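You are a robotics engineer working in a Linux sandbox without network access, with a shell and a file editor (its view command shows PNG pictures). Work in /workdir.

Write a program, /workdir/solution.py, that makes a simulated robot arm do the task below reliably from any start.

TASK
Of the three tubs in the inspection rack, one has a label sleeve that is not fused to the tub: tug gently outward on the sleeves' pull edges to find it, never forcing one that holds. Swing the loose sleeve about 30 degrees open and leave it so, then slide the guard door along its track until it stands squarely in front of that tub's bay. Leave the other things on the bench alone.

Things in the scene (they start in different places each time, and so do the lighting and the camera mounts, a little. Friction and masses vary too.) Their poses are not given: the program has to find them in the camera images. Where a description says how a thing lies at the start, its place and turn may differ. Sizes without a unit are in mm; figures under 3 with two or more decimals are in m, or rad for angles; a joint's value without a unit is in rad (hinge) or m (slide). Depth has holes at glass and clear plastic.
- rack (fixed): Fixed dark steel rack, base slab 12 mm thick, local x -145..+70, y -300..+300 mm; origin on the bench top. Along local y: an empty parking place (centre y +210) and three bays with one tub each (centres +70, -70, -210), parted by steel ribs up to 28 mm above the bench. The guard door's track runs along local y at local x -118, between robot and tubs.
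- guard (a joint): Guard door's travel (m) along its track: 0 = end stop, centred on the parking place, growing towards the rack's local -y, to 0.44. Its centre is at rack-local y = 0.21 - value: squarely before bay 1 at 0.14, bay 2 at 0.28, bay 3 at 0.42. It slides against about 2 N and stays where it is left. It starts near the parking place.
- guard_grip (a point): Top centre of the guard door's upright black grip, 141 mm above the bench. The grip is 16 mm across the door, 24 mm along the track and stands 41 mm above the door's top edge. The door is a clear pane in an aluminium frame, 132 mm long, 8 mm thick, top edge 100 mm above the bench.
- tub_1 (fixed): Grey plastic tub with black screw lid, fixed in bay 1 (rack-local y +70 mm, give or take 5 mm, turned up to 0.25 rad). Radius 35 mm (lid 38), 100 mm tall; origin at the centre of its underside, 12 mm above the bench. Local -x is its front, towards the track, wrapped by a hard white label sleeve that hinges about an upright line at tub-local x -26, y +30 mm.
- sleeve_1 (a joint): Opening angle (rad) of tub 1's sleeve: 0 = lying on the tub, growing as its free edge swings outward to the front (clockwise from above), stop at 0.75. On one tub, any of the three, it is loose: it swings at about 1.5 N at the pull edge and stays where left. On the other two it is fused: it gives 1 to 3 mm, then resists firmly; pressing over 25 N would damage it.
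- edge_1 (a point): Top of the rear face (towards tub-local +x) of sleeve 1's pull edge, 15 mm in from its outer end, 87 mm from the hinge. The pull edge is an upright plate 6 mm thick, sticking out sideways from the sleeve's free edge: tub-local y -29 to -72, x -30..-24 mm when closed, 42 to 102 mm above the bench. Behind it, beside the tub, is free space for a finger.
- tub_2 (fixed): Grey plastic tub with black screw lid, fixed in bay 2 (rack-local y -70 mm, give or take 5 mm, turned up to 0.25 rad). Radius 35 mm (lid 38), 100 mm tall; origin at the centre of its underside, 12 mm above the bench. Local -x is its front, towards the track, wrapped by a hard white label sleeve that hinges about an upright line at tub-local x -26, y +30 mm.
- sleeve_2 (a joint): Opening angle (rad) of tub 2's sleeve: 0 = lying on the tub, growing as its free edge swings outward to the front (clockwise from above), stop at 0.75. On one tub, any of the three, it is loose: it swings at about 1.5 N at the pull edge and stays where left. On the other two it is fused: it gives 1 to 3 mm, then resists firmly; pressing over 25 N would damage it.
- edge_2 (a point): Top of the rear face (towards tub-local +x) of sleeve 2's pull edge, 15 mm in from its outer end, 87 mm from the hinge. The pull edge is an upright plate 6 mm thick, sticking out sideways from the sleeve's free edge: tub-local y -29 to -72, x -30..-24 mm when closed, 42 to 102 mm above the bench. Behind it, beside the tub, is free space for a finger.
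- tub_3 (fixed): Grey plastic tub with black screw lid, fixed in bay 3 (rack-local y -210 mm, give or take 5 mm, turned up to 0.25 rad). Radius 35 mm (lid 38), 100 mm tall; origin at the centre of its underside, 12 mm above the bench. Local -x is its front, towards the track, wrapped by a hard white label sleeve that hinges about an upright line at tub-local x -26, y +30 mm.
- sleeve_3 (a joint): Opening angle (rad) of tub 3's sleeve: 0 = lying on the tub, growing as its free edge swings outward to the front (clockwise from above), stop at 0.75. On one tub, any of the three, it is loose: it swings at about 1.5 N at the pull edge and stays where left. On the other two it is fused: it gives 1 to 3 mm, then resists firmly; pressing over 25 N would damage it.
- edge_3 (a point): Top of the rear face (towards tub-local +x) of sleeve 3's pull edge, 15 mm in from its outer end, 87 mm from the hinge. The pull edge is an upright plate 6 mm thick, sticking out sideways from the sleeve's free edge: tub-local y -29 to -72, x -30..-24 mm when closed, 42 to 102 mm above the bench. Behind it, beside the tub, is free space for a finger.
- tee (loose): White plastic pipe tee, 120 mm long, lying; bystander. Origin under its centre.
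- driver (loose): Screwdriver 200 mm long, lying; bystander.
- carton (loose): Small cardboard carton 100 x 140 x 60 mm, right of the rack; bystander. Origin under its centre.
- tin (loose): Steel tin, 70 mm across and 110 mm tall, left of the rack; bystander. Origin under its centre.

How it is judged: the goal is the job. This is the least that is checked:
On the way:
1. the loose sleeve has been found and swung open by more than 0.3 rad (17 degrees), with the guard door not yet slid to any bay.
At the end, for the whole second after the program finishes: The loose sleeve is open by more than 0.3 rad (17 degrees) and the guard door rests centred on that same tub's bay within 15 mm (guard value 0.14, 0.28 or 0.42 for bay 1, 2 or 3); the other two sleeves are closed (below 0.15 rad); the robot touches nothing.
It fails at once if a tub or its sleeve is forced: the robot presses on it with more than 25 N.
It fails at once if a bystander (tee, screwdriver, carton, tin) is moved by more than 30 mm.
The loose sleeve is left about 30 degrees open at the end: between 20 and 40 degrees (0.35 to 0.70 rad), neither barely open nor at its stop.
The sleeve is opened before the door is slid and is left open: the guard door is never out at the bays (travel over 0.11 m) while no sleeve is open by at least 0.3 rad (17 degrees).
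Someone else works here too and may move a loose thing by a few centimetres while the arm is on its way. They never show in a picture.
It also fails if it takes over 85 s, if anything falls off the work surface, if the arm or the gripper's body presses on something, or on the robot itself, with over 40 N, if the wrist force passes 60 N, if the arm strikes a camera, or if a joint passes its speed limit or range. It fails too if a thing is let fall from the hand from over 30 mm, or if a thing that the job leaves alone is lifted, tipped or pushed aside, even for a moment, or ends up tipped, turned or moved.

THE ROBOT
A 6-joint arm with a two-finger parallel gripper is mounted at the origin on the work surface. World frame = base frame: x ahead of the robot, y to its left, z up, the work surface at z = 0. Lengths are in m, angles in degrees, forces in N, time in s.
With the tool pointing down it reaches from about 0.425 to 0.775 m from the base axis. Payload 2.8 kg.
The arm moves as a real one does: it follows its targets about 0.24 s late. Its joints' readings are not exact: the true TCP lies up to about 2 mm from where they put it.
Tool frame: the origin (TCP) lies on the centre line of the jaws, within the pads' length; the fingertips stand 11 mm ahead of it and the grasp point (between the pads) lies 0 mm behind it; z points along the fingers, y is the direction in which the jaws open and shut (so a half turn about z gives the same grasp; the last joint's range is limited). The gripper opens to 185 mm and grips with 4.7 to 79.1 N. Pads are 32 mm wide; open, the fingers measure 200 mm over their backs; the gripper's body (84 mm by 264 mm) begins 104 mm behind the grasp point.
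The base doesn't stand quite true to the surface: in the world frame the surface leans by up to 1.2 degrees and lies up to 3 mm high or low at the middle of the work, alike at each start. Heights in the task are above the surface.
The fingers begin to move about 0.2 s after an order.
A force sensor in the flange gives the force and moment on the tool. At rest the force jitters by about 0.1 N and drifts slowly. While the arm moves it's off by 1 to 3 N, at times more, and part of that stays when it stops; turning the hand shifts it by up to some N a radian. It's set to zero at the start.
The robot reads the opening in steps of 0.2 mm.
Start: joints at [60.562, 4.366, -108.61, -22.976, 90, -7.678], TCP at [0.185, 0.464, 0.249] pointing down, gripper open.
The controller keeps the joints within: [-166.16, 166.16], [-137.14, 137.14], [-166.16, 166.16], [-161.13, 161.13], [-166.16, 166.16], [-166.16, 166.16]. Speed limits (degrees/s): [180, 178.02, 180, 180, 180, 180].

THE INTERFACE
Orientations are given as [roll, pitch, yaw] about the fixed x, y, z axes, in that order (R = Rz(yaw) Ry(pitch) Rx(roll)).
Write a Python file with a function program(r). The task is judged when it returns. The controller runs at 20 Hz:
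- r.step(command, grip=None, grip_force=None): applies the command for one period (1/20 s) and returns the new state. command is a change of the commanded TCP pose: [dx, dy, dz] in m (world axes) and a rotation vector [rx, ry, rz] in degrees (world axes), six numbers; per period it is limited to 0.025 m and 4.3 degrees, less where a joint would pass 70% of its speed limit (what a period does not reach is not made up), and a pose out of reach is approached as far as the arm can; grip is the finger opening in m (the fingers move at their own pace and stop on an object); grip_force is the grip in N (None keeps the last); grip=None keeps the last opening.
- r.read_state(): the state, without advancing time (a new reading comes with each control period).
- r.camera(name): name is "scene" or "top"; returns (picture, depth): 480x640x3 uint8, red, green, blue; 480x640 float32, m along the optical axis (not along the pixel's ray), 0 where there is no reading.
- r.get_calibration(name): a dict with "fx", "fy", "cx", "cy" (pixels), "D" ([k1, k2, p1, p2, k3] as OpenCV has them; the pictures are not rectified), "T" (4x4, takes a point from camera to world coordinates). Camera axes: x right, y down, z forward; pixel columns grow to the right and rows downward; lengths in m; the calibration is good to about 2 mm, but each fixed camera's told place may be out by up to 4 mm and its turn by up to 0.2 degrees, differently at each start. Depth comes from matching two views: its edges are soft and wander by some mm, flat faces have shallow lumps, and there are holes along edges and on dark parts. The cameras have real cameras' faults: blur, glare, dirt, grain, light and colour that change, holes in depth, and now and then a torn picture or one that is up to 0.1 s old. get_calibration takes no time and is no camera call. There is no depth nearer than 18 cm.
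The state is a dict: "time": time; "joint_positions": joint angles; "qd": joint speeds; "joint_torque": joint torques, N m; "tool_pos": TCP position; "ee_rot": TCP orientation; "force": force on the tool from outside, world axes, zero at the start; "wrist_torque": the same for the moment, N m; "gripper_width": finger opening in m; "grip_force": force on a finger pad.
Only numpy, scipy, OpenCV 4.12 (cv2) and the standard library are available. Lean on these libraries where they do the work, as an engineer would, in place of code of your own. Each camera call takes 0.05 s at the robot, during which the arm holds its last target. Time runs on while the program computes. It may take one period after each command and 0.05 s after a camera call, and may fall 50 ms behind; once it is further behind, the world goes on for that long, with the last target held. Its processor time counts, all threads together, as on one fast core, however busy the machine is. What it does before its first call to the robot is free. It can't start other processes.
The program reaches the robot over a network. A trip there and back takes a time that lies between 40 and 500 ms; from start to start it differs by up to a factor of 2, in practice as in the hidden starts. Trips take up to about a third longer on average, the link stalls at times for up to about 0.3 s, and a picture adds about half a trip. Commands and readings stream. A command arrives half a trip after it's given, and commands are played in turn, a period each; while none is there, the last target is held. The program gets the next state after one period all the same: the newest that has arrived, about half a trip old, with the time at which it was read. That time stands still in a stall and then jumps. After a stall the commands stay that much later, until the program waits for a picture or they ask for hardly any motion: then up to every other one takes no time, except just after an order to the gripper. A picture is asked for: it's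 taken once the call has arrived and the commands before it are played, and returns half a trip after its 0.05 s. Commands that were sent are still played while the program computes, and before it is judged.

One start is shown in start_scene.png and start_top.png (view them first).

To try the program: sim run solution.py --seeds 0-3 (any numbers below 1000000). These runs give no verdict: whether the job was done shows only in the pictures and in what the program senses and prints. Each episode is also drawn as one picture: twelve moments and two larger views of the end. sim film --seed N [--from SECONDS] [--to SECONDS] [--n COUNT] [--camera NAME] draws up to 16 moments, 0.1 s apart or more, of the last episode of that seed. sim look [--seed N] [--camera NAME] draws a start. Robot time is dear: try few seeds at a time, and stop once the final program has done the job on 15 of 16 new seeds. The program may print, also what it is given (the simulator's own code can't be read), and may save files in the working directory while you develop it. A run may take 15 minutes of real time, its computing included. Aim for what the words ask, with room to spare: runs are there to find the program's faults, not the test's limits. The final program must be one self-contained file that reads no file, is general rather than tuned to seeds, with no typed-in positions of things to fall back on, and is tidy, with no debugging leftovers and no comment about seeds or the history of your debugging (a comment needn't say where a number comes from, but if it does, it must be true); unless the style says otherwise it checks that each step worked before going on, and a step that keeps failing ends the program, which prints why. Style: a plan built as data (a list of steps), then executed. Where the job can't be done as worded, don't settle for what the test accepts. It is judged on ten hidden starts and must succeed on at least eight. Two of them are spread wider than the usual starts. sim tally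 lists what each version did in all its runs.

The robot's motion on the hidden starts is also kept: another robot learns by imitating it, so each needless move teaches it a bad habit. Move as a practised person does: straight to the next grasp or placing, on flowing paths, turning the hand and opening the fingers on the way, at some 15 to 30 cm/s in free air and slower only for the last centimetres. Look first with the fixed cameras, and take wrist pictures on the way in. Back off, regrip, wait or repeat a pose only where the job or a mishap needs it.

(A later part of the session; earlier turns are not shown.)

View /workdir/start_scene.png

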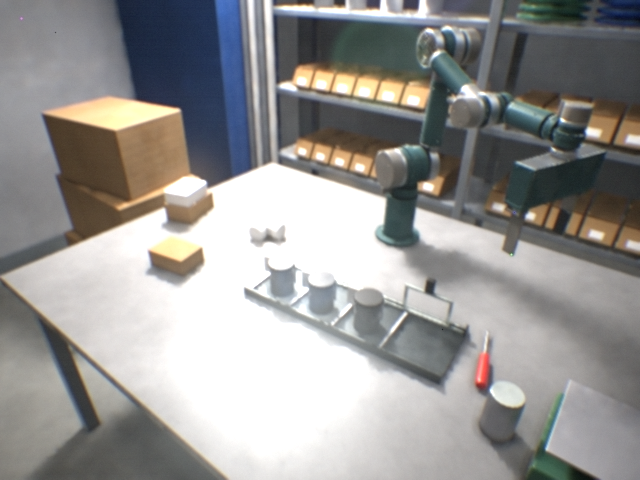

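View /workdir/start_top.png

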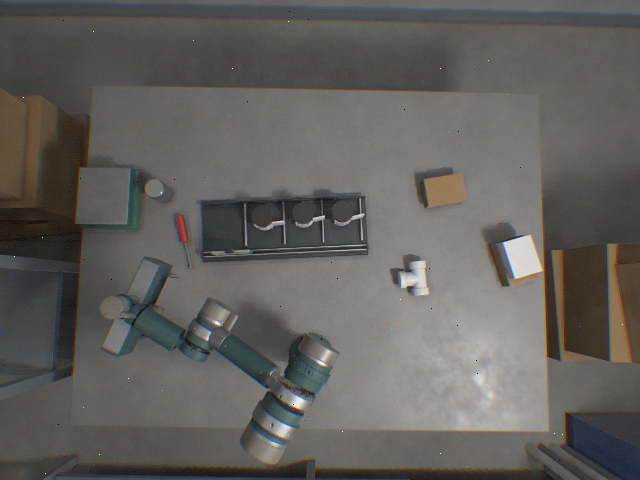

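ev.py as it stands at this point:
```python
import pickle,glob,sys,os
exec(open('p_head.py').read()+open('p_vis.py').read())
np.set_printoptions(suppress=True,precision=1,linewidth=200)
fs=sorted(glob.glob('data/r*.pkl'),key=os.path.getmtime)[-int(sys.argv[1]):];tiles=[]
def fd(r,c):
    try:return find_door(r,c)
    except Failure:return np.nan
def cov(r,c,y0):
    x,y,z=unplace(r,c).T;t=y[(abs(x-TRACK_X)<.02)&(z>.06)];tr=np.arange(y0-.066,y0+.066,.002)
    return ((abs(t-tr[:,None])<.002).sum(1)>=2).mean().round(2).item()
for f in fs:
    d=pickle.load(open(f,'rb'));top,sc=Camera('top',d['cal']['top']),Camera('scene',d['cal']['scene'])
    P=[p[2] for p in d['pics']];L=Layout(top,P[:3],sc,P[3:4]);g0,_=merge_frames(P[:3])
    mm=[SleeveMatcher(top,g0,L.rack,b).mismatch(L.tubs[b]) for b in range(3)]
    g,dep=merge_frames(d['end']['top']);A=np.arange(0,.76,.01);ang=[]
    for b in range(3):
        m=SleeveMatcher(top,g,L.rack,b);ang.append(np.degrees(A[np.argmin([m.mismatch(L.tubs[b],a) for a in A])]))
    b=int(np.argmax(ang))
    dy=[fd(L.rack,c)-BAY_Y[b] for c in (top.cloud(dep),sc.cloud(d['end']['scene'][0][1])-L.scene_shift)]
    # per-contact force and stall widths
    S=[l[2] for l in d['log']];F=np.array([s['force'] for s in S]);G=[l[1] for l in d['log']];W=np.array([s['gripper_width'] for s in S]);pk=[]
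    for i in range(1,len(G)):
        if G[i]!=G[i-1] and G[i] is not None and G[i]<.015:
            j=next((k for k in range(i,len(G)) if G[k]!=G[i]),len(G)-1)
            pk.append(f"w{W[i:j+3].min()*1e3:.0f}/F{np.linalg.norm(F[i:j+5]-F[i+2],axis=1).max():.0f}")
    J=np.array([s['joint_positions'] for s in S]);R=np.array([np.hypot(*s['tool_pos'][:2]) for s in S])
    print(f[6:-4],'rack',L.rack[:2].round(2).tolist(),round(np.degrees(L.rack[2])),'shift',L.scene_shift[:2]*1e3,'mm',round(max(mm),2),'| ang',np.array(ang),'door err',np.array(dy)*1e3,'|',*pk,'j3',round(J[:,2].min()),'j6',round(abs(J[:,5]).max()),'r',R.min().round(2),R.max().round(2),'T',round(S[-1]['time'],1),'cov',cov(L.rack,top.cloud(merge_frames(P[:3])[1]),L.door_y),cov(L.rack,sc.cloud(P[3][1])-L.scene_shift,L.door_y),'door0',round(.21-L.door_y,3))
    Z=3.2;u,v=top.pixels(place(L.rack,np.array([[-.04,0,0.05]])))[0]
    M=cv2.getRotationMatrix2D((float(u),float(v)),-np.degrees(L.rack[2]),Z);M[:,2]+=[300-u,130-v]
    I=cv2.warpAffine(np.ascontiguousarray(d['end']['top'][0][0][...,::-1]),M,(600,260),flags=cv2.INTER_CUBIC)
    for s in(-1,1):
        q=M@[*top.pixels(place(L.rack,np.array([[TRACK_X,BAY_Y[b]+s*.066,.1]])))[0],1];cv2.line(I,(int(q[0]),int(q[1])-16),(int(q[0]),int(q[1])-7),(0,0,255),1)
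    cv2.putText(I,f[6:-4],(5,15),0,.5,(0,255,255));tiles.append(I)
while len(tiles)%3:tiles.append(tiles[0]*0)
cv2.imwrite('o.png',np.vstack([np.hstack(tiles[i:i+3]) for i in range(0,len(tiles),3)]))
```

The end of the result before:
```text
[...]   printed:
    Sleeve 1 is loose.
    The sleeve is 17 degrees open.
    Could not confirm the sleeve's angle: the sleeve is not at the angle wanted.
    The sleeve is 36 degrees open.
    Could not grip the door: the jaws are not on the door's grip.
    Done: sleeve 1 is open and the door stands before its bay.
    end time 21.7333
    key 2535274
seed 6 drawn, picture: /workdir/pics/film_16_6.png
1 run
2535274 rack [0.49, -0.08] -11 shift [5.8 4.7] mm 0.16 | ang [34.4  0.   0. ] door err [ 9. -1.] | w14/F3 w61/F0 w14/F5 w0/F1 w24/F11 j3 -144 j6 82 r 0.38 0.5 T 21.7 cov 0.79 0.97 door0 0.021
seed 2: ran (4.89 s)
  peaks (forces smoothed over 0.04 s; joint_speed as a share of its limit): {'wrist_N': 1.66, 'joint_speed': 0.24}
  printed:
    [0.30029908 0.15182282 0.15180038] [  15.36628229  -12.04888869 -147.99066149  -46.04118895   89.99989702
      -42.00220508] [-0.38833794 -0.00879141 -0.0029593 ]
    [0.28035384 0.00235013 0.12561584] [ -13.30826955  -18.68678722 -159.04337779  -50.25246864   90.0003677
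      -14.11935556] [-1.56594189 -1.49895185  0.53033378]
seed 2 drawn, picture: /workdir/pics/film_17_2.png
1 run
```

```bash
cd /workdir; cat solution.py; awk 'length>100' solution.py
```

```text
"""Find the loose label sleeve, swing it open and slide the guard door before its bay.

A sleeve is tugged with the fingers, not with the arm: one finger goes down behind the pull
edge and the jaws close at their lowest force, which limits the tug whatever the link's delay.
A fused sleeve stalls the jaws wide open; the loose one comes along with the finger.
"""
from collections import deque, namedtuple
from functools import partial

import cv2
import numpy as np
from scipy import ndimage, optimize
from scipy.spatial.transform import Rotation

cv2.setNumThreads(1)

# The rack, in its own frame (m).
BAY_Y = (0.07, -0.07, -0.21)
PARK_Y = 0.21
SLAB_X, SLAB_Y, SLAB_TOP = (-0.145, 0.070), (-0.300, 0.300), 0.012
RIB_Y, RIB_X, RIB_TOP = (0.14, 0.0, -0.14, -0.28), (-0.088, 0.062), 0.028
TRACK_X, RAIL_OFFSET, RAIL_TOP = -0.118, 0.0075, 0.026
DOOR_LENGTH, DOOR_TOP = 0.132, 0.100
GRIP_LENGTH, GRIP_TOP = 0.024, 0.141

# A tub, in its own frame (m); heights are above the bench.
TUB_RADIUS, LID_RADIUS, LID_TOP = 0.035, 0.038, 0.112
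HINGE = np.array([-0.026, 0.030])
EDGE_X, EDGE_Y = (-0.030, -0.024), (-0.072, -0.029)
SLEEVE_Z = (0.042, 0.102)
BAND_RADII, BAND_Z = (0.036, 0.039), (0.034, 0.102)
BAND_ANGLES = np.radians(np.linspace(127, 229, 7))

# The robot (m, rad, s, N).
PERIOD = 0.05
TIP_AHEAD, PAD_WIDTH, FINGER_THICKNESS = 0.011, 0.032, 0.0075
WRIST_LIMIT = np.radians(158)
FAST, LIFT, LOWER, SWING, SLIDE = 0.28, 0.18, 0.09, 0.07, 0.18  # speeds
TURN_RATE = np.radians(70)
BLEND = np.hanning(9)[1:-1] / np.hanning(9).sum()  # smoothing window for paths
BUMP_FORCE, JAM_FORCE, PAD_TOUCH = 12.0, 30.0, 0.15

# The job (m, rad, N); heights are those of the fingertips above the bench.
TUG_ANGLE, OPEN_ANGLE, OPEN_TOLERANCE = 0.17, np.radians(30), np.radians(8)
TUG_FORCE, DOOR_FORCE = 4.7, 5.5
TUG_OPENING, HOOK_OPENING, RELEASE_OPENING, DOOR_OPENING = 0.080, 0.014, 0.034, 0.070
EDGE_HEIGHT, OVER_TUBS = SLEEVE_Z[1] - 0.020, LID_TOP + 0.028
DOOR_HEIGHT, OVER_DOOR = DOOR_TOP + 0.014, GRIP_TOP + 0.028


class Failure(Exception):
    """A step did not work."""


# ---------------------------------------------------------------- geometry

def place(pose, points):
    """Take points (..., 2 or 3) from the upright frame pose = (x, y, yaw) to its parent."""
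    points = np.array(points, float)
    c, s = np.cos(pose[2]), np.sin(pose[2])
    points[..., :2] = points[..., :2] @ np.array([[c, s], [-s, c]]) + pose[:2]
    return points


def unplace(pose, points):
    """The inverse of place."""
    origin = place((0, 0, -pose[2]), pose[:2])
    return place((-origin[0], -origin[1], -pose[2]), points)


def swung(points, angle):
    """Tub-frame points of a closed sleeve, once it has opened by angle."""
    return place((*HINGE, -angle), unplace((*HINGE, 0), points))


def prism(outline, heights):
    """Corners of the upright prism over a polygon."""
    return np.array([(*p, z) for z in heights for p in outline])


def box(xs, ys, zs):
    return prism([(x, y) for x in xs for y in ys], zs)


def arc(radius, angles):
    return radius * np.c_[np.cos(angles), np.sin(angles)]


# ---------------------------------------------------------------- perception

class Bench:
    """The leaning work surface. Bench coordinates have z = 0 on it, x and y as in the world."""
    MIDDLE = np.array([0.6, 0.0, 0.0])

    def __init__(self, plane):
        self.plane = plane  # slope along x, slope along y, height at MIDDLE
        self.rotation = Rotation.from_rotvec([plane[1], -plane[0], 0]).as_matrix()
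        self.shift = self.MIDDLE + [0, 0, plane[2]] - self.rotation @ self.MIDDLE

    @classmethod
    def fit(cls, points):
        offset = points - cls.MIDDLE
        near = offset[np.all(np.abs(offset) < [0.35, 0.5, 0.035], axis=1)][::3]
        if len(near) < 500:
            raise Failure("the bench is not visible in depth")
        design = np.c_[near[:, :2], np.ones(len(near))]
        keep = np.ones(len(near), bool)
        for band in (0.012, 0.008, 0.006, 0.005, 0.005):
            plane = np.linalg.lstsq(design[keep], near[keep, 2], rcond=None)[0]
            keep = np.abs(design @ plane - near[:, 2]) < band
        return cls(plane)

    def to_world(self, points):
        return points @ self.rotation.T + self.shift

    def from_world(self, points):
        return (points - self.shift) @ self.rotation


class Camera:
    """A fixed camera: its lens model and where it sees the bench."""

    def __init__(self, name, calibration):
        c = calibration
        self.name = name
        self.matrix = np.array([[c["fx"], 0, c["cx"]], [0, c["fy"], c["cy"]], [0, 0, 1]])
        self.distortion = np.array(c["D"], float)
        self.pose = np.array(c["T"], float)
        x, y = cv2.initInverseRectificationMap(self.matrix, self.distortion, None, np.eye(3),
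                                               (640, 480), cv2.CV_32FC1)
        self.rays = np.dstack([x, y, np.ones_like(x)])
        self.bench = None

    def cloud(self, depth):
        """Bench coordinates of the depth readings; the first call also finds the bench."""
        seen = depth > 0
        points = (self.rays[seen] * depth[seen, None]) @ self.pose[:3, :3].T + self.pose[:3, 3]
        if self.bench is None:
            self.bench = Bench.fit(points)
        points = self.bench.from_world(points)
        return points[(points[:, 2] > 0.035) & (points[:, 2] < 0.16)]

    def arm_mask(self, depth):
        """Pixels that show, or border on, something higher than anything in the rack."""
        height = (self.rays @ self.pose[2, :3]) * depth + self.pose[2, 3]
        return cv2.dilate(np.uint8((depth > 0) & (height > 0.18)), np.ones((7, 7), np.uint8))

    def pixels(self, points):
        """Pixel positions of points (..., 3) in bench coordinates."""
        local = (self.bench.to_world(points) - self.pose[:3, 3]) @ self.pose[:3, :3]
        uv, _ = cv2.projectPoints(local.reshape(-1, 3), np.zeros(3), np.zeros(3),
                                  self.matrix, self.distortion)
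        return uv.reshape(*points.shape[:-1], 2)


def merge_frames(frames):
    """One grey picture and one depth map from several; the median removes a torn picture."""
    greys = np.array([cv2.cvtColor(picture, cv2.COLOR_RGB2GRAY) for picture, _ in frames])
    depths = np.array([depth for _, depth in frames])
    grey = np.sort(greys, axis=0)[len(frames) // 2].astype(np.float32)
    return grey, depths.sum(axis=0) / np.maximum((depths > 0).sum(axis=0), 1).astype(np.float32)


def find_rack(points):
    """Rough rack pose: three lid-sized discs at lid height, in a row, one bay apart."""
    cell, extent = 0.005, np.array([[0.2, 1.0], [-0.7, 0.7]])
    shape = np.round(np.ptp(extent, axis=1) / cell).astype(int)
    tops = points[np.abs(points[:, 2] - LID_TOP) < 0.015]
    filled = np.float32(np.histogram2d(tops[:, 0], tops[:, 1], shape, extent)[0] > 0)
    radius = np.hypot(*np.mgrid[-14:15, -14:15]) * cell
    disc, ring = radius < LID_RADIUS, (radius > 0.048) & (radius < 0.068)
    lid = cv2.filter2D(filled, -1, disc / disc.sum() - ring / ring.sum())

    def row_score(yaw):
        step = place((0, 0, yaw), (0, BAY_Y[0] - BAY_Y[1])) / cell
        left, right = (cv2.warpAffine(lid, np.array([[1, 0, s[1]], [0, 1, s[0]]]), lid.shape[::-1])
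                       for s in (step, -step))
        return np.cbrt(np.prod(np.maximum([left, lid, right], 0), axis=0))

    yaws = np.radians(np.arange(-70, 71, 2))
    scores = np.array([row_score(yaw) for yaw in yaws])
    k, i, j = np.unravel_index(scores.argmax(), scores.shape)
    if scores[k, i, j] < 0.3:
        raise Failure("no row of three tubs is visible")
    middle_tub = extent[:, 0] + (np.array([i, j]) + 0.5) * cell
    return np.array([*place((*middle_tub, yaws[k]), (0, -BAY_Y[1])), yaws[k]])


def refine_rack(camera, grey, rack):
    """Lay the rack's ribs and rails on the bright lines in the picture."""
    ribs = [(x, y, RIB_TOP) for y in RIB_Y for x in np.linspace(*RIB_X, 20)]
    rails = [(TRACK_X + side * RAIL_OFFSET, y, RAIL_TOP)
             for side in (-1, 1) for y in np.linspace(-0.28, 0.09, 40)]
    lines = np.array(ribs + rails)

    def darkness(change, picture):
        uv = camera.pixels(place(rack + change * [0.001, 0.001, 0.004], lines))
        return -ndimage.map_coordinates(picture, uv.T[::-1], order=1).mean()

    ridges = cv2.morphologyEx(grey, cv2.MORPH_TOPHAT, np.ones((5, 5), np.uint8))
    change = np.zeros(3)
    for blur, stride in ((2.0, 4.0), (0.7, 1.0)):
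        simplex = change + stride * np.vstack([np.zeros(3), np.eye(3)])
        change = optimize.minimize(
            darkness, change, (cv2.GaussianBlur(ridges, (0, 0), blur),), method="Nelder-Mead",
            options=dict(initial_simplex=simplex, xatol=0.2, fatol=np.inf)).x
    return rack + change * [0.001, 0.001, 0.004]


class SleeveMatcher:
    """Compares the picture of one bay with a drawing of its tub, each part in a fitted shade."""
    ZOOM = 4
    ROUND = np.linspace(0, 2 * np.pi, 20, endpoint=False)
    WALL = prism(arc(TUB_RADIUS, ROUND), (SLAB_TOP, LID_TOP))
    LID = prism(arc(LID_RADIUS, ROUND), (SLEEVE_Z[1], LID_TOP))
    SLEEVE = np.array([prism([*arc(BAND_RADII[0], ends), *arc(BAND_RADII[1], ends)], BAND_Z)
                       for ends in zip(BAND_ANGLES, BAND_ANGLES[1:])]
                      + [box(EDGE_X, EDGE_Y, SLEEVE_Z)])

    def __init__(self, camera, grey, rack, bay, hidden=None):
        self.camera = camera
        y = BAY_Y[bay]
        space = box((-0.08, 0.02), (y - 0.085, y + 0.05), SLEEVE_Z)
        region = camera.pixels(place(rack, space))
        u, v, width, height = cv2.boundingRect(np.float32(region))
        self.corner, self.size = np.array([u, v]), (width, height)
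        blank = np.zeros((height * self.ZOOM, width * self.ZOOM), np.uint8)
        self.inside = self.paint(blank.copy(), [region], 1)[::self.ZOOM, ::self.ZOOM] > 0
        slab = np.array([box(SLAB_X, SLAB_Y, (0, SLAB_TOP))])
        ribs = np.array([box(RIB_X, (rib - 0.003, rib + 0.003), (SLAB_TOP, RIB_TOP))
                         for rib in RIB_Y])
        self.backdrop = self.paint(blank, camera.pixels(place(rack, slab)), 1)
        self.paint(self.backdrop, camera.pixels(place(rack, ribs)), 2)
        centre = (u + (width - 1) / 2, v + (height - 1) / 2)
        area = self.inside.sum()
        if hidden is not None:
            self.inside &= cv2.getRectSubPix(hidden, self.size, centre) == 0
        self.visible_share = self.inside.sum() / area
        self.patch = self.detail(cv2.getRectSubPix(grey, self.size, centre), 0.7)

    def paint(self, canvas, solids, part):
        for corners in solids:
            fine = ((corners - self.corner + 0.5) * self.ZOOM - 0.5) * 16
            cv2.fillConvexPoly(canvas, cv2.convexHull(np.int32(fine)), part, cv2.LINE_8, 4)
        return canvas

    def detail(self, picture, blur):
        """The bay's pixels without grain and without broad shadows or glare."""
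        sharp = cv2.GaussianBlur(picture, (0, 0), blur)
        return (sharp - cv2.GaussianBlur(sharp, (0, 0), 2.5))[self.inside]

    def coverage(self, mask):
        small = cv2.resize(np.float32(mask), self.size, interpolation=cv2.INTER_AREA)
        return self.detail(small, 0.85)

    def mismatch(self, tub, angle=0.0):
        """Share of the picture's variance that the drawing leaves unexplained."""
        wall, lid = self.camera.pixels(place(tub, [self.WALL, self.LID]))
        sleeve = self.camera.pixels(place(tub, swung(self.SLEEVE, angle)))
        band, edge, rim = sleeve[:-1], sleeve[-1:], sleeve[:, 4:]
        canvas = self.backdrop.copy()
        for part, solids in enumerate(([wall], band[:3], band[3:], edge, rim, [lid]), start=3):
            self.paint(canvas, solids, part)
        layers = np.column_stack([self.coverage(canvas == part) for part in range(9)])
        shades = np.linalg.solve(layers.T @ layers + 1e-3 * np.eye(9), layers.T @ self.patch)
        slab_shade, rim_shade = shades[1], shades[7]
        if rim_shade <= slab_shade:
            return 1.0
        return np.var(self.patch - layers @ shades) / np.var(self.patch)


def find_tub(camera, grey, rack, bay):
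    """Pose of the tub in a bay, from its closed sleeve."""
    matcher = SleeveMatcher(camera, grey, rack, bay)
    nominal = np.array([*place(rack, (0, BAY_Y[bay])), rack[2]])
    scale = np.array([0.001, 0.001, 0.02])

    def cost(change):
        return matcher.mismatch(nominal + change * scale)

    start = min((np.array([0, 0, turn]) for turn in range(-12, 13, 4)), key=cost)
    fit = optimize.minimize(cost, start, method="Nelder-Mead", options=dict(
        initial_simplex=start + 3.0 * np.vstack([np.zeros(3), np.eye(3)]), xatol=0.3, fatol=0.01))
    if fit.fun > 0.75 or np.hypot(*fit.x[:2]) > 15 or abs(fit.x[2]) > 20:
        raise Failure(f"the sleeve of tub {bay + 1} is not clearly visible")
    return nominal + fit.x * scale


def find_sleeve_angle(camera, frame, rack, tub, bay):
    """How far a sleeve is open, or None if the picture does not tell."""
    grey, depth = merge_frames([frame])
    matcher = SleeveMatcher(camera, grey, rack, bay, camera.arm_mask(depth))
    if matcher.visible_share < 0.6:
        return None
    angles = np.arange(0, 0.76, 0.03)
    costs = np.array([matcher.mismatch(tub, angle) for angle in angles])
    best = angles[costs.argmin()]
    distinct = costs.min() < min(0.5, 0.75 * costs[np.abs(angles - best) > 0.14].min())
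    return best if distinct else None


def tub_wall_shift(camera, points, tubs):
    """How far from the given tubs this camera sees their walls."""
    walls = points[(points[:, 2] > 0.04) & (points[:, 2] < 0.09)]
    spokes = []
    for tub in tubs:
        spoke = walls[:, :2] - tub[:2]
        facing = spoke @ (camera.pose[:2, 3] - tub[:2]) > 0
        spokes.append(spoke[facing & (np.linalg.norm(spoke, axis=1) < TUB_RADIUS + 0.018)])
    spokes = np.vstack(spokes)
    if len(spokes) < 100:
        raise Failure(f"the {camera.name} camera does not see the tubs")
    return optimize.least_squares(lambda s: np.linalg.norm(spokes - s, axis=1) - TUB_RADIUS,
                                  np.zeros(2), loss="cauchy", f_scale=0.003).x


def find_door(rack, points):
    """Rack-frame y of the door's centre: the door-long stretch of track that stands tall."""
    cell = 0.002
    x, y, z = unplace(rack, points).T
    tall = y[(np.abs(x - TRACK_X) < 0.02) & (z > 0.06)]
    track = np.arange(*SLAB_Y, cell)
    covered = track[(np.abs(tall - track[:, None]) < cell).sum(axis=1) >= 2]
    cover = (np.abs(covered - track[:, None]) < DOOR_LENGTH / 2).sum(axis=1)
    if cover.max() * cell < 0.6 * DOOR_LENGTH:
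        raise Failure("the guard door is not visible")
    return min(track[cover >= cover.max() - 1].mean(), PARK_Y)


class Layout:
    """Where the rack, tubs and door are, as the top camera sees them.

    Both cameras' mounts are a few mm out, so the arm aims midway between their two views.
    """

    def __init__(self, top, top_frames, scene, scene_frames):
        grey, depth = merge_frames(top_frames)
        above, aside = top.cloud(depth), scene.cloud(merge_frames(scene_frames)[1])
        self.rack = refine_rack(top, grey, find_rack(np.vstack([above, aside])))
        self.tubs = [find_tub(top, grey, self.rack, bay) for bay in range(len(BAY_Y))]
        shift = np.append(tub_wall_shift(scene, aside, self.tubs), 0)
        if np.linalg.norm(shift) > 0.02:
            raise Failure("the two cameras disagree about the tubs")
        self.scene_shift = shift
        self.bench = Bench((top.bench.plane + scene.bench.plane) / 2)
        self.locate_door(above, aside)

    def locate_door(self, above, aside):
        self.door_y = find_door(self.rack, np.vstack([above, aside - self.scene_shift]))

    def world(self, frame, point):
        """World position of a point given in the rack's or a tub's frame."""
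        return self.bench.to_world(place(frame, point) + self.scene_shift / 2)


# ---------------------------------------------------------------- motion

class Arm:
    """Moves the hand, always pointing down. A pose is (x, y, z, yaw) of the TCP in the world."""

    def __init__(self, r):
        self.r = r
        self.state = r.read_state()
        self.target = np.array([*self.state["tool_pos"], np.radians(self.state["ee_rot"][2])])
        x, y, _, yaw = self.target
        self.wrist_offset = np.radians(self.state["joint_positions"][5]) - np.arctan2(y, x) + yaw
        self.pad_forces = deque(maxlen=10)

    def width(self):
        return self.state["gripper_width"]

    def step(self, pose, grip=None, force=None):
        change = pose - self.target
        self.state = self.r.step([*change[:3], 0.0, 0.0, np.degrees(change[3])], grip, force)
        self.target = pose
        self.pad_forces.append(self.state["grip_force"])

    def half_turn(self, poses):
        """The half turns to add to these poses' yaw: the least turning that the wrist allows."""
        x, y, _, yaw = np.transpose(poses)
        wrist = np.arctan2(y, x) - yaw + self.wrist_offset
        return min(np.pi * np.arange(-2, 3), key=lambda turn: (
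            np.abs(wrist - turn).max() > WRIST_LIMIT, abs(yaw[0] + turn - self.target[3])))

    def follow(self, legs, grip=None, grip_from=0, limit=BUMP_FORCE):
        """Flow through legs of (pose, speed), ordering grip from leg grip_from on.

        The force sensor's zero wanders as the hand turns, so only a quick change stops the move.
        """
        poses, times = [self.target], [0.0]
        for pose, speed in legs:
            change = pose - poses[-1]
            times.append(times[-1] + max(np.linalg.norm(change[:3]) / speed,
                                         abs(change[3]) / TURN_RATE, 1e-3))
            poses.append(pose)
        margin = len(BLEND) - 1
        ticks = np.arange(1 - margin, np.ceil(times[-1] / PERIOD) + margin + 1) * PERIOD
        path = np.column_stack([np.convolve(np.interp(ticks, times, axis), BLEND, "valid")
                                for axis in np.transpose(poses)])
        forces = deque([self.state["force"]], maxlen=10)
        for k, pose in enumerate(path):
            due = grip is not None and k * PERIOD >= times[grip_from]
            self.step(pose, grip if due else None)
            if due:
                grip = None
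            forces.append(self.state["force"])
            if np.linalg.norm(forces[-1] - forces[0]) > limit:
                self.yield_to_contact()
                raise Failure("the hand met something")

    def yield_to_contact(self):
        """Take the target back to where the hand has got."""
        here = np.array([*self.state["tool_pos"], self.target[3]])
        steps = int(np.linalg.norm(here - self.target) / 0.015) + 1
        for pose in np.linspace(self.target, here, steps + 1)[1:]:
            self.step(pose)

    def wait(self, done, timeout, complaint):
        for _ in range(round(timeout / PERIOD)):
            if done():
                return
            self.step(self.target)
        raise Failure(complaint)

    def arrive(self, tolerance):
        """Wait until the hand is within tolerance, or friction has stopped it a little short."""
        def there():
            gap = np.linalg.norm(self.state["tool_pos"] - self.target[:3])
            return gap < tolerance or (gap < 0.008 and np.abs(self.state["qd"]).max() < 1.0)

        self.wait(there, 2.5, "the hand did not reach its target")

    def wait_for_jaws(self, opening, force):
        """Wait until the closing jaws are at opening or stall; returns where they are."""
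        readings = {}

        def ended():
            now = self.state["time"]
            readings[now] = self.width()
            earlier = [width for time, width in readings.items() if time < now - 0.14]
            still = earlier and earlier[-1] - self.width() < 0.0007
            stalled = still and self.state["grip_force"] > 0.5 * force
            return stalled or self.width() < opening + 0.004

        self.wait(ended, 3.0, "the jaws did not close")
        return self.width()

    def release(self, opening):
        """Open the jaws; returns as soon as they have let go."""
        free = min(self.width() + 0.001, opening - 0.002)
        self.step(self.target, opening)
        self.wait(lambda: self.width() > free and self.state["grip_force"] < PAD_TOUCH,
                  3.0, "the jaws did not open")


# ---------------------------------------------------------------- the job

def finger_reach(tubs, bay):
    """Tub-frame y on the pull edge at which the rear finger is farthest from all lids."""
    def clearance(y):
        middle = EDGE_X[1] + (TUG_OPENING - HOOK_OPENING + FINGER_THICKNESS) / 2
        finger = (*place(tubs[bay], swung((middle, y), TUG_ANGLE)), tubs[bay][2] - TUG_ANGLE)
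        gaps = np.abs(unplace(finger, np.array(tubs)[:, :2])) - [FINGER_THICKNESS / 2, PAD_WIDTH / 2]
        return np.linalg.norm(np.maximum(gaps, 0), axis=1).min()

    return max(EDGE_Y[0] + np.arange(0.007, 0.017, 0.001), key=clearance)


class Job:
    """The steps of the job and what they have found out so far."""

    def __init__(self, r, top, scene):
        self.r, self.top, self.scene = r, top, scene
        self.arm = Arm(r)
        self.layout = self.reaches = self.loose_bay = None
        self.sleeve_angle, self.swing_goal = 0.0, OPEN_ANGLE
        self.sleeve_turn = self.door_turn = 0.0

    # Poses and paths.

    def hand_pose(self, frame, xy, height, yaw):
        position = self.layout.world(frame, (*xy, height + TIP_AHEAD))
        return np.array([*position, frame[2] + yaw])

    def edge_pose(self, bay, angle):
        """At HOOK_OPENING the rear pad lies flat behind the pull edge of a sleeve open by angle."""
        middle = swung((EDGE_X[1] - HOOK_OPENING / 2, self.reaches[bay]), angle)
        return self.hand_pose(self.layout.tubs[bay], middle, EDGE_HEIGHT,
                              np.pi / 2 - angle + self.sleeve_turn)

    def door_pose(self, y):
        """The jaws close along the track, which centres the door on the hand."""
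        return self.hand_pose(self.layout.rack, (TRACK_X, y), DOOR_HEIGHT, self.door_turn)

    def above(self, pose, height):
        level = self.layout.bench.to_world(np.array([*pose[:2], height + TIP_AHEAD]))[2]
        return np.array([*pose[:2], max(pose[2], level), pose[3]])

    def way_to(self, pose, height):
        """Legs up out of the rack, across to height over pose, and down onto it."""
        return [(self.above(self.arm.target, OVER_TUBS), LIFT),
                (self.above(pose, height), FAST), (pose, LOWER)]

    # Steps.

    def survey(self):
        top_frames = [self.r.camera("top") for _ in range(3)]
        self.layout = Layout(self.top, top_frames, self.scene, [self.r.camera("scene")])
        bays = range(len(BAY_Y))
        self.reaches = [finger_reach(self.layout.tubs, bay) for bay in bays]
        self.sleeve_turn += self.arm.half_turn(
            [self.edge_pose(bay, angle) for bay in bays for angle in (TUG_ANGLE, OPEN_ANGLE)])

    def searching(self):
        return self.loose_bay is None

    def hook(self, bay, angle):
        """Straddle a pull edge and close the jaws; True if the sleeve came along to angle."""
        arm = self.arm
        arm.follow(self.way_to(self.edge_pose(bay, angle), OVER_TUBS), TUG_OPENING)
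        arm.arrive(0.015)
        arm.step(arm.target, HOOK_OPENING, TUG_FORCE)
        return arm.wait_for_jaws(HOOK_OPENING, TUG_FORCE) < HOOK_OPENING + 0.006

    def tug(self, bay):
        if self.hook(bay, TUG_ANGLE):
            print(f"Sleeve {bay + 1} is loose.")
            self.loose_bay, self.sleeve_angle = bay, TUG_ANGLE
        else:
            print(f"Sleeve {bay + 1} holds.")
            self.arm.release(TUG_OPENING)

    def confirm_found(self):
        if self.searching():
            raise Failure("none of the sleeves gave way")

    def swing(self):
        arm = self.arm
        angles = np.linspace(self.sleeve_angle, self.swing_goal, 6)[1:]
        arm.follow([(self.edge_pose(self.loose_bay, angle), SWING) for angle in angles])
        arm.arrive(0.004)
        if max(arm.pad_forces) < PAD_TOUCH:
            raise Failure("the finger lost the pull edge")
        arm.release(RELEASE_OPENING)

    def reach_door(self):
        y = self.layout.door_y - 0.004  # closing then draws the door away from its end stop
        self.door_turn += self.arm.half_turn(
            [self.door_pose(y), self.door_pose(BAY_Y[self.loose_bay])])
        self.arm.follow(self.way_to(self.door_pose(y), OVER_DOOR), DOOR_OPENING, grip_from=1)
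        self.arm.arrive(0.015)
        self.arm.step(self.arm.target, 0.0, DOOR_FORCE)

    def check_sleeve(self):
        angle = find_sleeve_angle(self.top, self.r.camera("top"), self.layout.rack,
                                  self.layout.tubs[self.loose_bay], self.loose_bay)
        if angle is None:
            print("The sleeve is out of sight, but the finger felt it to the end of the swing.")
            return
        print(f"The sleeve is {np.degrees(angle):.0f} degrees open.")
        if abs(angle - OPEN_ANGLE) > OPEN_TOLERANCE:
            self.sleeve_angle = max(angle, TUG_ANGLE)
            self.swing_goal = OPEN_ANGLE + np.clip(self.swing_goal - angle, -0.07, 0.07)
            raise Failure("the sleeve is not at the angle wanted")

    def check_grip(self):
        if abs(self.arm.wait_for_jaws(0.0, DOOR_FORCE) - GRIP_LENGTH) > 0.006:
            raise Failure("the jaws are not on the door's grip")

    def slide_door(self):
        self.arm.follow([(self.door_pose(BAY_Y[self.loose_bay]), SLIDE)], limit=JAM_FORCE)
        self.arm.arrive(0.004)
        if abs(self.arm.width() - GRIP_LENGTH) > 0.006:
            raise Failure("the door's grip slipped from the jaws")

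    def withdraw(self):
        """Let go and lift the fingers clear of everything in the rack."""
        self.arm.release(min(self.arm.width() + 0.03, TUG_OPENING))
        self.arm.follow([(self.above(self.arm.target, OVER_DOOR + 0.01), LIFT)], limit=JAM_FORCE)
        self.arm.arrive(0.015)

    # Recoveries.

    def hook_again(self):
        if not self.hook(self.loose_bay, self.sleeve_angle):
            raise Failure("the loose sleeve is stuck")

    def find_door_again(self):
        self.layout.locate_door(*(camera.cloud(self.r.camera(camera.name)[1])
                                  for camera in (self.top, self.scene)))


# ---------------------------------------------------------------- the plan

# After a failed action the recovery actions run, then the action again.
Step = namedtuple("Step", "name action recovery needed attempts", defaults=((), lambda: True, 3))


def build_plan(job):
    regrip = (job.withdraw, job.find_door_again, job.reach_door)
    return [
        Step("look at the rack", job.survey),
        *(Step(f"tug sleeve {bay + 1}", partial(job.tug, bay), (job.withdraw,), job.searching)
          for bay in range(len(BAY_Y))),
        Step("find a loose sleeve", job.confirm_found, attempts=1),
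        Step("swing the sleeve open", job.swing, (job.withdraw, job.hook_again)),
        Step("reach for the door", job.reach_door, (job.withdraw, job.find_door_again)),
        Step("confirm the sleeve's angle", job.check_sleeve,
             (job.withdraw, job.hook_again, job.swing, job.reach_door)),
        Step("grip the door", job.check_grip, regrip),
        Step("slide the door to the bay", job.slide_door, (*regrip, job.check_grip)),
        Step("let go of the door", job.withdraw),
    ]


def execute(step):
    """Run one step, recovering and retrying if need be; returns whether it worked."""
    for attempt in range(step.attempts):
        try:
            for action in (*step.recovery, step.action) if attempt else (step.action,):
                action()
            return True
        except Failure as failure:
            print(f"Could not {step.name}: {failure}.")
    return False


def program(r):
    top, scene = (Camera(name, r.get_calibration(name)) for name in ("top", "scene"))
    job = Job(r, top, scene)
    for step in build_plan(job):
        if step.needed() and not execute(step):
            print(f"Stopped: failed to {step.name}.")
            if job.layout is not None:
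                execute(Step("withdraw", job.withdraw))
            return
    print(f"Done: sleeve {job.loose_bay + 1} is open and the door stands before its bay.")
        gaps = np.abs(unplace(finger, np.array(tubs)[:, :2])) - [FINGER_THICKNESS / 2, PAD_WIDTH / 2]
```

```bash
cd /workdir; python3 - <<'E'
import pickle,glob,numpy as np,cv2
for f in sorted(glob.glob('data/r*.pkl')):
    d=pickle.load(open(f,'rb'));S=[l[2] for l in d['log']];F=np.array([s['force'] for s in S]);g=np.array([s['grip_force'] for s in S]);t=np.array([s['time'] for s in S])
    m=[np.linalg.norm(F[i]-F[i-9]) for i in range(9,len(F)) if g[max(0,i-10):i+1].max()==0]
    m2=[np.linalg.norm(F[i]-F[i-9]) for i in range(9,len(F)) if g[i-9:i+1].min()>5]
    print(f,round(max(m),1),round(max(m2),1),'max dt',np.diff(t).max().round(2))
sets=[]
for f in glob.glob('data/c*.pkl'):
    d=pickle.load(open(f,'rb'));sets+=[d['top'],d['scene']]
for f in glob.glob('data/r*.pkl'):
    d=pickle.load(open(f,'rb'));sets+=[[p[2] for p in d['pics'][:3]]]
for k,s in enumerate(sets):
    G=np.array([cv2.GaussianBlur(x[0].mean(2),(0,0),1) for x in s]);D=np.array([x[1] for x in s]);M=np.median(G,0);MD=np.median(D,0)
    print(k,[(round(abs(g-M).mean(1).max(),1),round(float((abs(x-MD)*(x>0)*(MD>0)>.05).mean(1).max()),2)) for g,x in zip(G,D)])
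E
```

```text
data/r2138201.pkl 4.8 21.5 max dt 0.33
data/r2165971.pkl 6.8 12.0 max dt 0.19
data/r2172631.pkl 4.9 15.0 max dt 0.25
data/r2254714.pkl 5.0 15.0 max dt 0.22
data/r2262868.pkl 4.7 23.2 max dt 0.22
data/r2315248.pkl 8.4 7.5 max dt 0.22
data/r2395558.pkl 5.3 17.7 max dt 0.25
data/r2475282.pkl 5.8 10.7 max dt 0.28
data/r2535274.pkl 4.7 18.9 max dt 0.45
0 [(np.float64(0.2), 0.07), (np.float64(0.3), 0.06), (np.float64(0.3), 0.06), (np.float64(0.3), 0.07)]
1 [(np.float64(9.6), 0.04), (np.float64(3.3), 0.04), (np.float64(1.5), 0.07), (np.float64(3.7), 0.07)]
2 [(np.float64(0.7), 0.08), (np.float64(0.9), 0.1), (np.float64(1.0), 0.09), (np.float64(0.8), 0.1)]
3 [(np.float64(4.0), 0.05), (np.float64(7.6), 0.05), (np.float64(7.7), 0.05), (np.float64(3.9), 0.04)]
4 [(np.float64(0.2), 0.1), (np.float64(0.2), 0.12), (np.float64(0.2), 0.09), (np.float64(0.2), 0.1)]
5 [(np.float64(21.0), 0.07), (np.float64(20.2), 0.05), (np.float64(20.1), 0.07), (np.float64(25.9), 0.04)]
6 [(np.float64(2.7), 0.1), (np.float64(3.6), 0.08), (np.float64(7.2), 0.08), (np.float64(5.3), 0.07)]
7 [(np.float64(7.2), 0.05), (np.float64(10.0), 0.05), (np.float64(16.4), 0.07), (np.float64(11.1), 0.05)]
8 [(np.float64(0.2), 0.08), (np.float64(0.2), 0.11), (np.float64(0.2), 0.1), (np.float64(0.3), 0.1)]
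9 [(np.float64(12.6), 0.05), (np.float64(8.2), 0.04), (np.float64(8.3), 0.04), (np.float64(8.2), 0.05)]
10 [(np.float64(3.1), 0.08), (np.float64(4.8), 0.07), (np.float64(5.6), 0.08), (np.float64(3.6), 0.1)]
11 [(np.float64(3.8), 0.04), (np.float64(8.8), 0.04), (np.float64(7.1), 0.04), (np.float64(3.7), 0.04)]
12 [(np.float64(3.2), 0.01), (np.float64(0.8), 0.02), (np.float64(3.3), 0.01)]
13 [(np.float64(0.9), 0.02), (np.float64(1.1), 0.01), (np.float64(0.8), 0.02)]
14 [(np.float64(0.2), 0.01), (np.float64(0.2), 0.01), (np.float64(0.2), 0.01)]
15 [(np.float64(3.7), 0.01), (np.float64(3.0), 0.03), (np.float64(3.9), 0.02)]
16 [(np.float64(2.4), 0.01), (np.float64(2.0), 0.01), (np.float64(8.1), 0.02)]
17 [(np.float64(0.2), 0.01), (np.float64(0.2), 0.01), (np.float64(0.2), 0.02)]
18 [(np.float64(0.2), 0.02), (np.float64(0.2), 0.02), (np.float64(0.3), 0.02)]
19 [(np.float64(4.7), 0.01), (np.float64(4.7), 0.01), (np.float64(4.4), 0.02)]
20 [(np.float64(0.7), 0.01), (np.float64(0.8), 0.01), (np.float64(0.9), 0.02)]
```

```bash
cd /workdir; python3 - <<'E'
s=open('solution.py').read()
def rep(a,b):
    global s
    assert a in s,a
    s=s.replace(a,b)
rep('= 12.0, 30.0, 0.15','= 14.0, 35.0, 0.15')
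rep('= 4.7, 5.5','= 4.7, 5.0')
rep('np.linalg.norm(shift) > 0.02:','np.linalg.norm(shift) > 0.025:')
a=s.index('    def check_sleeve');b=s.index('    def check_grip')
s=s[:a]+'''    def check_sleeve(self):
        """Look while the jaws close on the door; it takes two pictures to call the angle wrong."""
        for _ in range(2):
            angle = find_sleeve_angle(self.top, self.r.camera("top"), self.layout.rack,
                                      self.layout.tubs[self.loose_bay], self.loose_bay)
            if angle is None:
                print("The sleeve is not clearly seen, but the finger felt it all through the swing.")
                return
            print(f"The sleeve is {np.degrees(angle):.0f} degrees open.")
            if abs(angle - OPEN_ANGLE) <= OPEN_TOLERANCE:
                return
        self.sleeve_angle = max(angle, TUG_ANGLE)
        self.swing_goal = OPEN_ANGLE + np.clip(self.swing_goal - angle, -0.07, 0.07)
        raise Failure("the sleeve is not at the angle wanted")

'''+s[b:]
rep('The sleeve is not clearly seen, but the finger felt it all through the swing.','The sleeve is not clearly seen, but the finger felt it as the swing ended.')
rep('''        gaps = np.abs(unplace(finger, np.array(tubs)[:, :2])) - [FINGER_THICKNESS / 2, PAD_WIDTH / 2]
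''','''        lids = unplace(finger, np.array(tubs)[:, :2])
        gaps = np.abs(lids) - [FINGER_THICKNESS / 2, PAD_WIDTH / 2]
''')
rep('''        canvas = self.backdrop.copy()
''','''        canvas = self.backdrop.copy()  # parts 0 to 2: bench, slab, ribs
''')
rep('"""Bench coordinates of the depth readings; the first call also finds the bench."""','"""Bench coordinates of what stands at rack height; the first call finds the bench."""')
open('solution.py','w').write(s)
s=open('ev.py').read()
s=s.replace("exec(open('p_head.py').read()+open('p_vis.py').read())","exec(open('solution.py').read())")
open('ev.py','w').write(s)
E
awk 'length>100' solution.py; cat solution.py wrap.py > dev.py; sim run dev.py --seeds 100-107 | grep -v drawn | sed 's/(forces smoothed.*limit)//' | tr '\n' ' ' | sed 's/seed /\nseed /g; s/  */ /g'; echo; python3 ev.py 8
```

View /workdir/o.png

```text

seed 100: ran (15.89 s, 0.16 s of it while the program computed) peaks : {'wrist_N': 11.47, 'joint_speed': 0.5} printed: Sleeve 1 is loose. The sleeve is 31 degrees open. Done: sleeve 1 is open and the door stands before its bay. end time 11.8417 key 2425736 
seed 101: ran (23.64 s, 0.34 s of it while the program computed) peaks : {'wrist_N': 10.62, 'joint_speed': 0.39} printed: Sleeve 1 holds. Sleeve 2 holds. Sleeve 3 is loose. The sleeve is 31 degrees open. Done: sleeve 3 is open and the door stands before its bay. end time 19.2333 key 2315056 
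seed 102: ran (19.53 s, 0.38 s of it while the program computed) peaks : {'wrist_N': 10.59, 'joint_speed': 0.48} printed: Sleeve 1 holds. Sleeve 2 is loose. The sleeve is 31 degrees open. Done: sleeve 2 is open and the door stands before its bay. end time 15.4833 key 2247751 
seed 103: ran (18.57 s, 0.36 s of it while the program computed) peaks : {'wrist_N': 10.25, 'joint_speed': 0.52} printed: Sleeve 1 holds. Sleeve 2 is loose. The sleeve is 33 degrees open. Done: sleeve 2 is open and the door stands before its bay. end time 14.7417 key 2367404 
seed 104: ran (14.77 s, 0.35 s of it while the program computed) peaks : {'wrist_N': 9.95, 'joint_speed': 0.49} printed: Sleeve 1 is loose. The sleeve is 33 degrees open. Done: sleeve 1 is open and the door stands before its bay. end time 11.125 key 2496363 
seed 105: ran (15.58 s, 0.2 s of it while the program computed) peaks : {'wrist_N': 10.38, 'joint_speed': 0.51} printed: Sleeve 1 is loose. The sleeve is 29 degrees open. Done: sleeve 1 is open and the door stands before its bay. end time 11.7417 key 2205408 
seed 106: ran (24.44 s, 0.31 s of it while the program computed) peaks : {'wrist_N': 10.41, 'joint_speed': 0.35} printed: Sleeve 1 holds. Sleeve 2 holds. Sleeve 3 is loose. The sleeve is 31 degrees open. Done: sleeve 3 is open and the door stands before its bay. end time 19.8417 key 2234247 
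seed 107: ran (19.18 s, 0.39 s of it while the program computed) peaks : {'wrist_N': 11.06, 'joint_speed': 0.46} printed: Sleeve 1 holds. Sleeve 2 is loose. The sleeve is 29 degrees open. Done: sleeve 2 is open and the door stands before its bay. end time 15.0333 key 2196958 8 run 
2425736 rack [0.63, -0.08] -13 shift [0.3 2.7] mm 0.09 | ang [31.5  0.   0. ] door err [-3. -3.] | w14/F4 w24/F12 j3 -125 j6 95 r 0.43 0.61 T 11.8 cov 0.95 0.95 door0 0.005
2367404 rack [0.5, 0.1] 4 shift [ -1.1 -15.2] mm 0.1 | ang [ 1.1 32.7  0.6] door err [2. 1.] | w42/F11 w14/F4 w24/F11 j3 -145 j6 107 r 0.38 0.5 T 14.7 cov 0.75 0.97 door0 0.0
2247751 rack [0.53, 0.09] -1 shift [-5.1 -8.5] mm 0.24 | ang [ 0.6 30.9  0. ] door err [5. 2.] | w42/F12 w14/F4 w24/F12 j3 -140 j6 91 r 0.41 0.5 T 15.5 cov 0.81 0.91 door0 0.016
2315056 rack [0.64, 0.1] 10 shift [ 0.4 -0.3] mm 0.11 | ang [ 1.1  0.6 30.4] door err [ 2. -5.] | w39/F13 w38/F13 w14/F4 w24/F13 j3 -119 j6 116 r 0.47 0.68 T 19.2 cov 0.8 0.97 door0 0.033
2496363 rack [0.6, 0.09] 11 shift [ 6.6 -0.3] mm 0.11 | ang [33.2  0.   0. ] door err [1. 2.] | w14/F4 w24/F11 j3 -125 j6 88 r 0.46 0.56 T 11.1 cov 0.8 0.98 door0 0.034
2205408 rack [0.6, 0.04] 8 shift [ -6.7 -14.1] mm 0.42 | ang [28.6  0.   0. ] door err [3. 4.] | w14/F5 w24/F12 j3 -128 j6 98 r 0.45 0.56 T 11.7 cov 0.81 0.94 door0 0.015
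2196958 rack [0.59, -0.05] -11 shift [0.4 2.8] mm 0.09 | ang [ 1.1 28.1  0. ] door err [-1. -5.] | w37/F11 w14/F4 w24/F13 j3 -129 j6 98 r 0.43 0.57 T 15.0 cov 0.66 0.97 door0 0.025
2234247 rack [0.59, -0.03] -4 shift [3.7 2.6] mm 0.1 | ang [ 1.1  0.6 30.9] door err [  0. -11.] | w41/F11 w42/F11 w14/F4 w24/F10 j3 -129 j6 100 r 0.43 0.6 T 19.8 cov 0.71 0.98 door0 0.017
```

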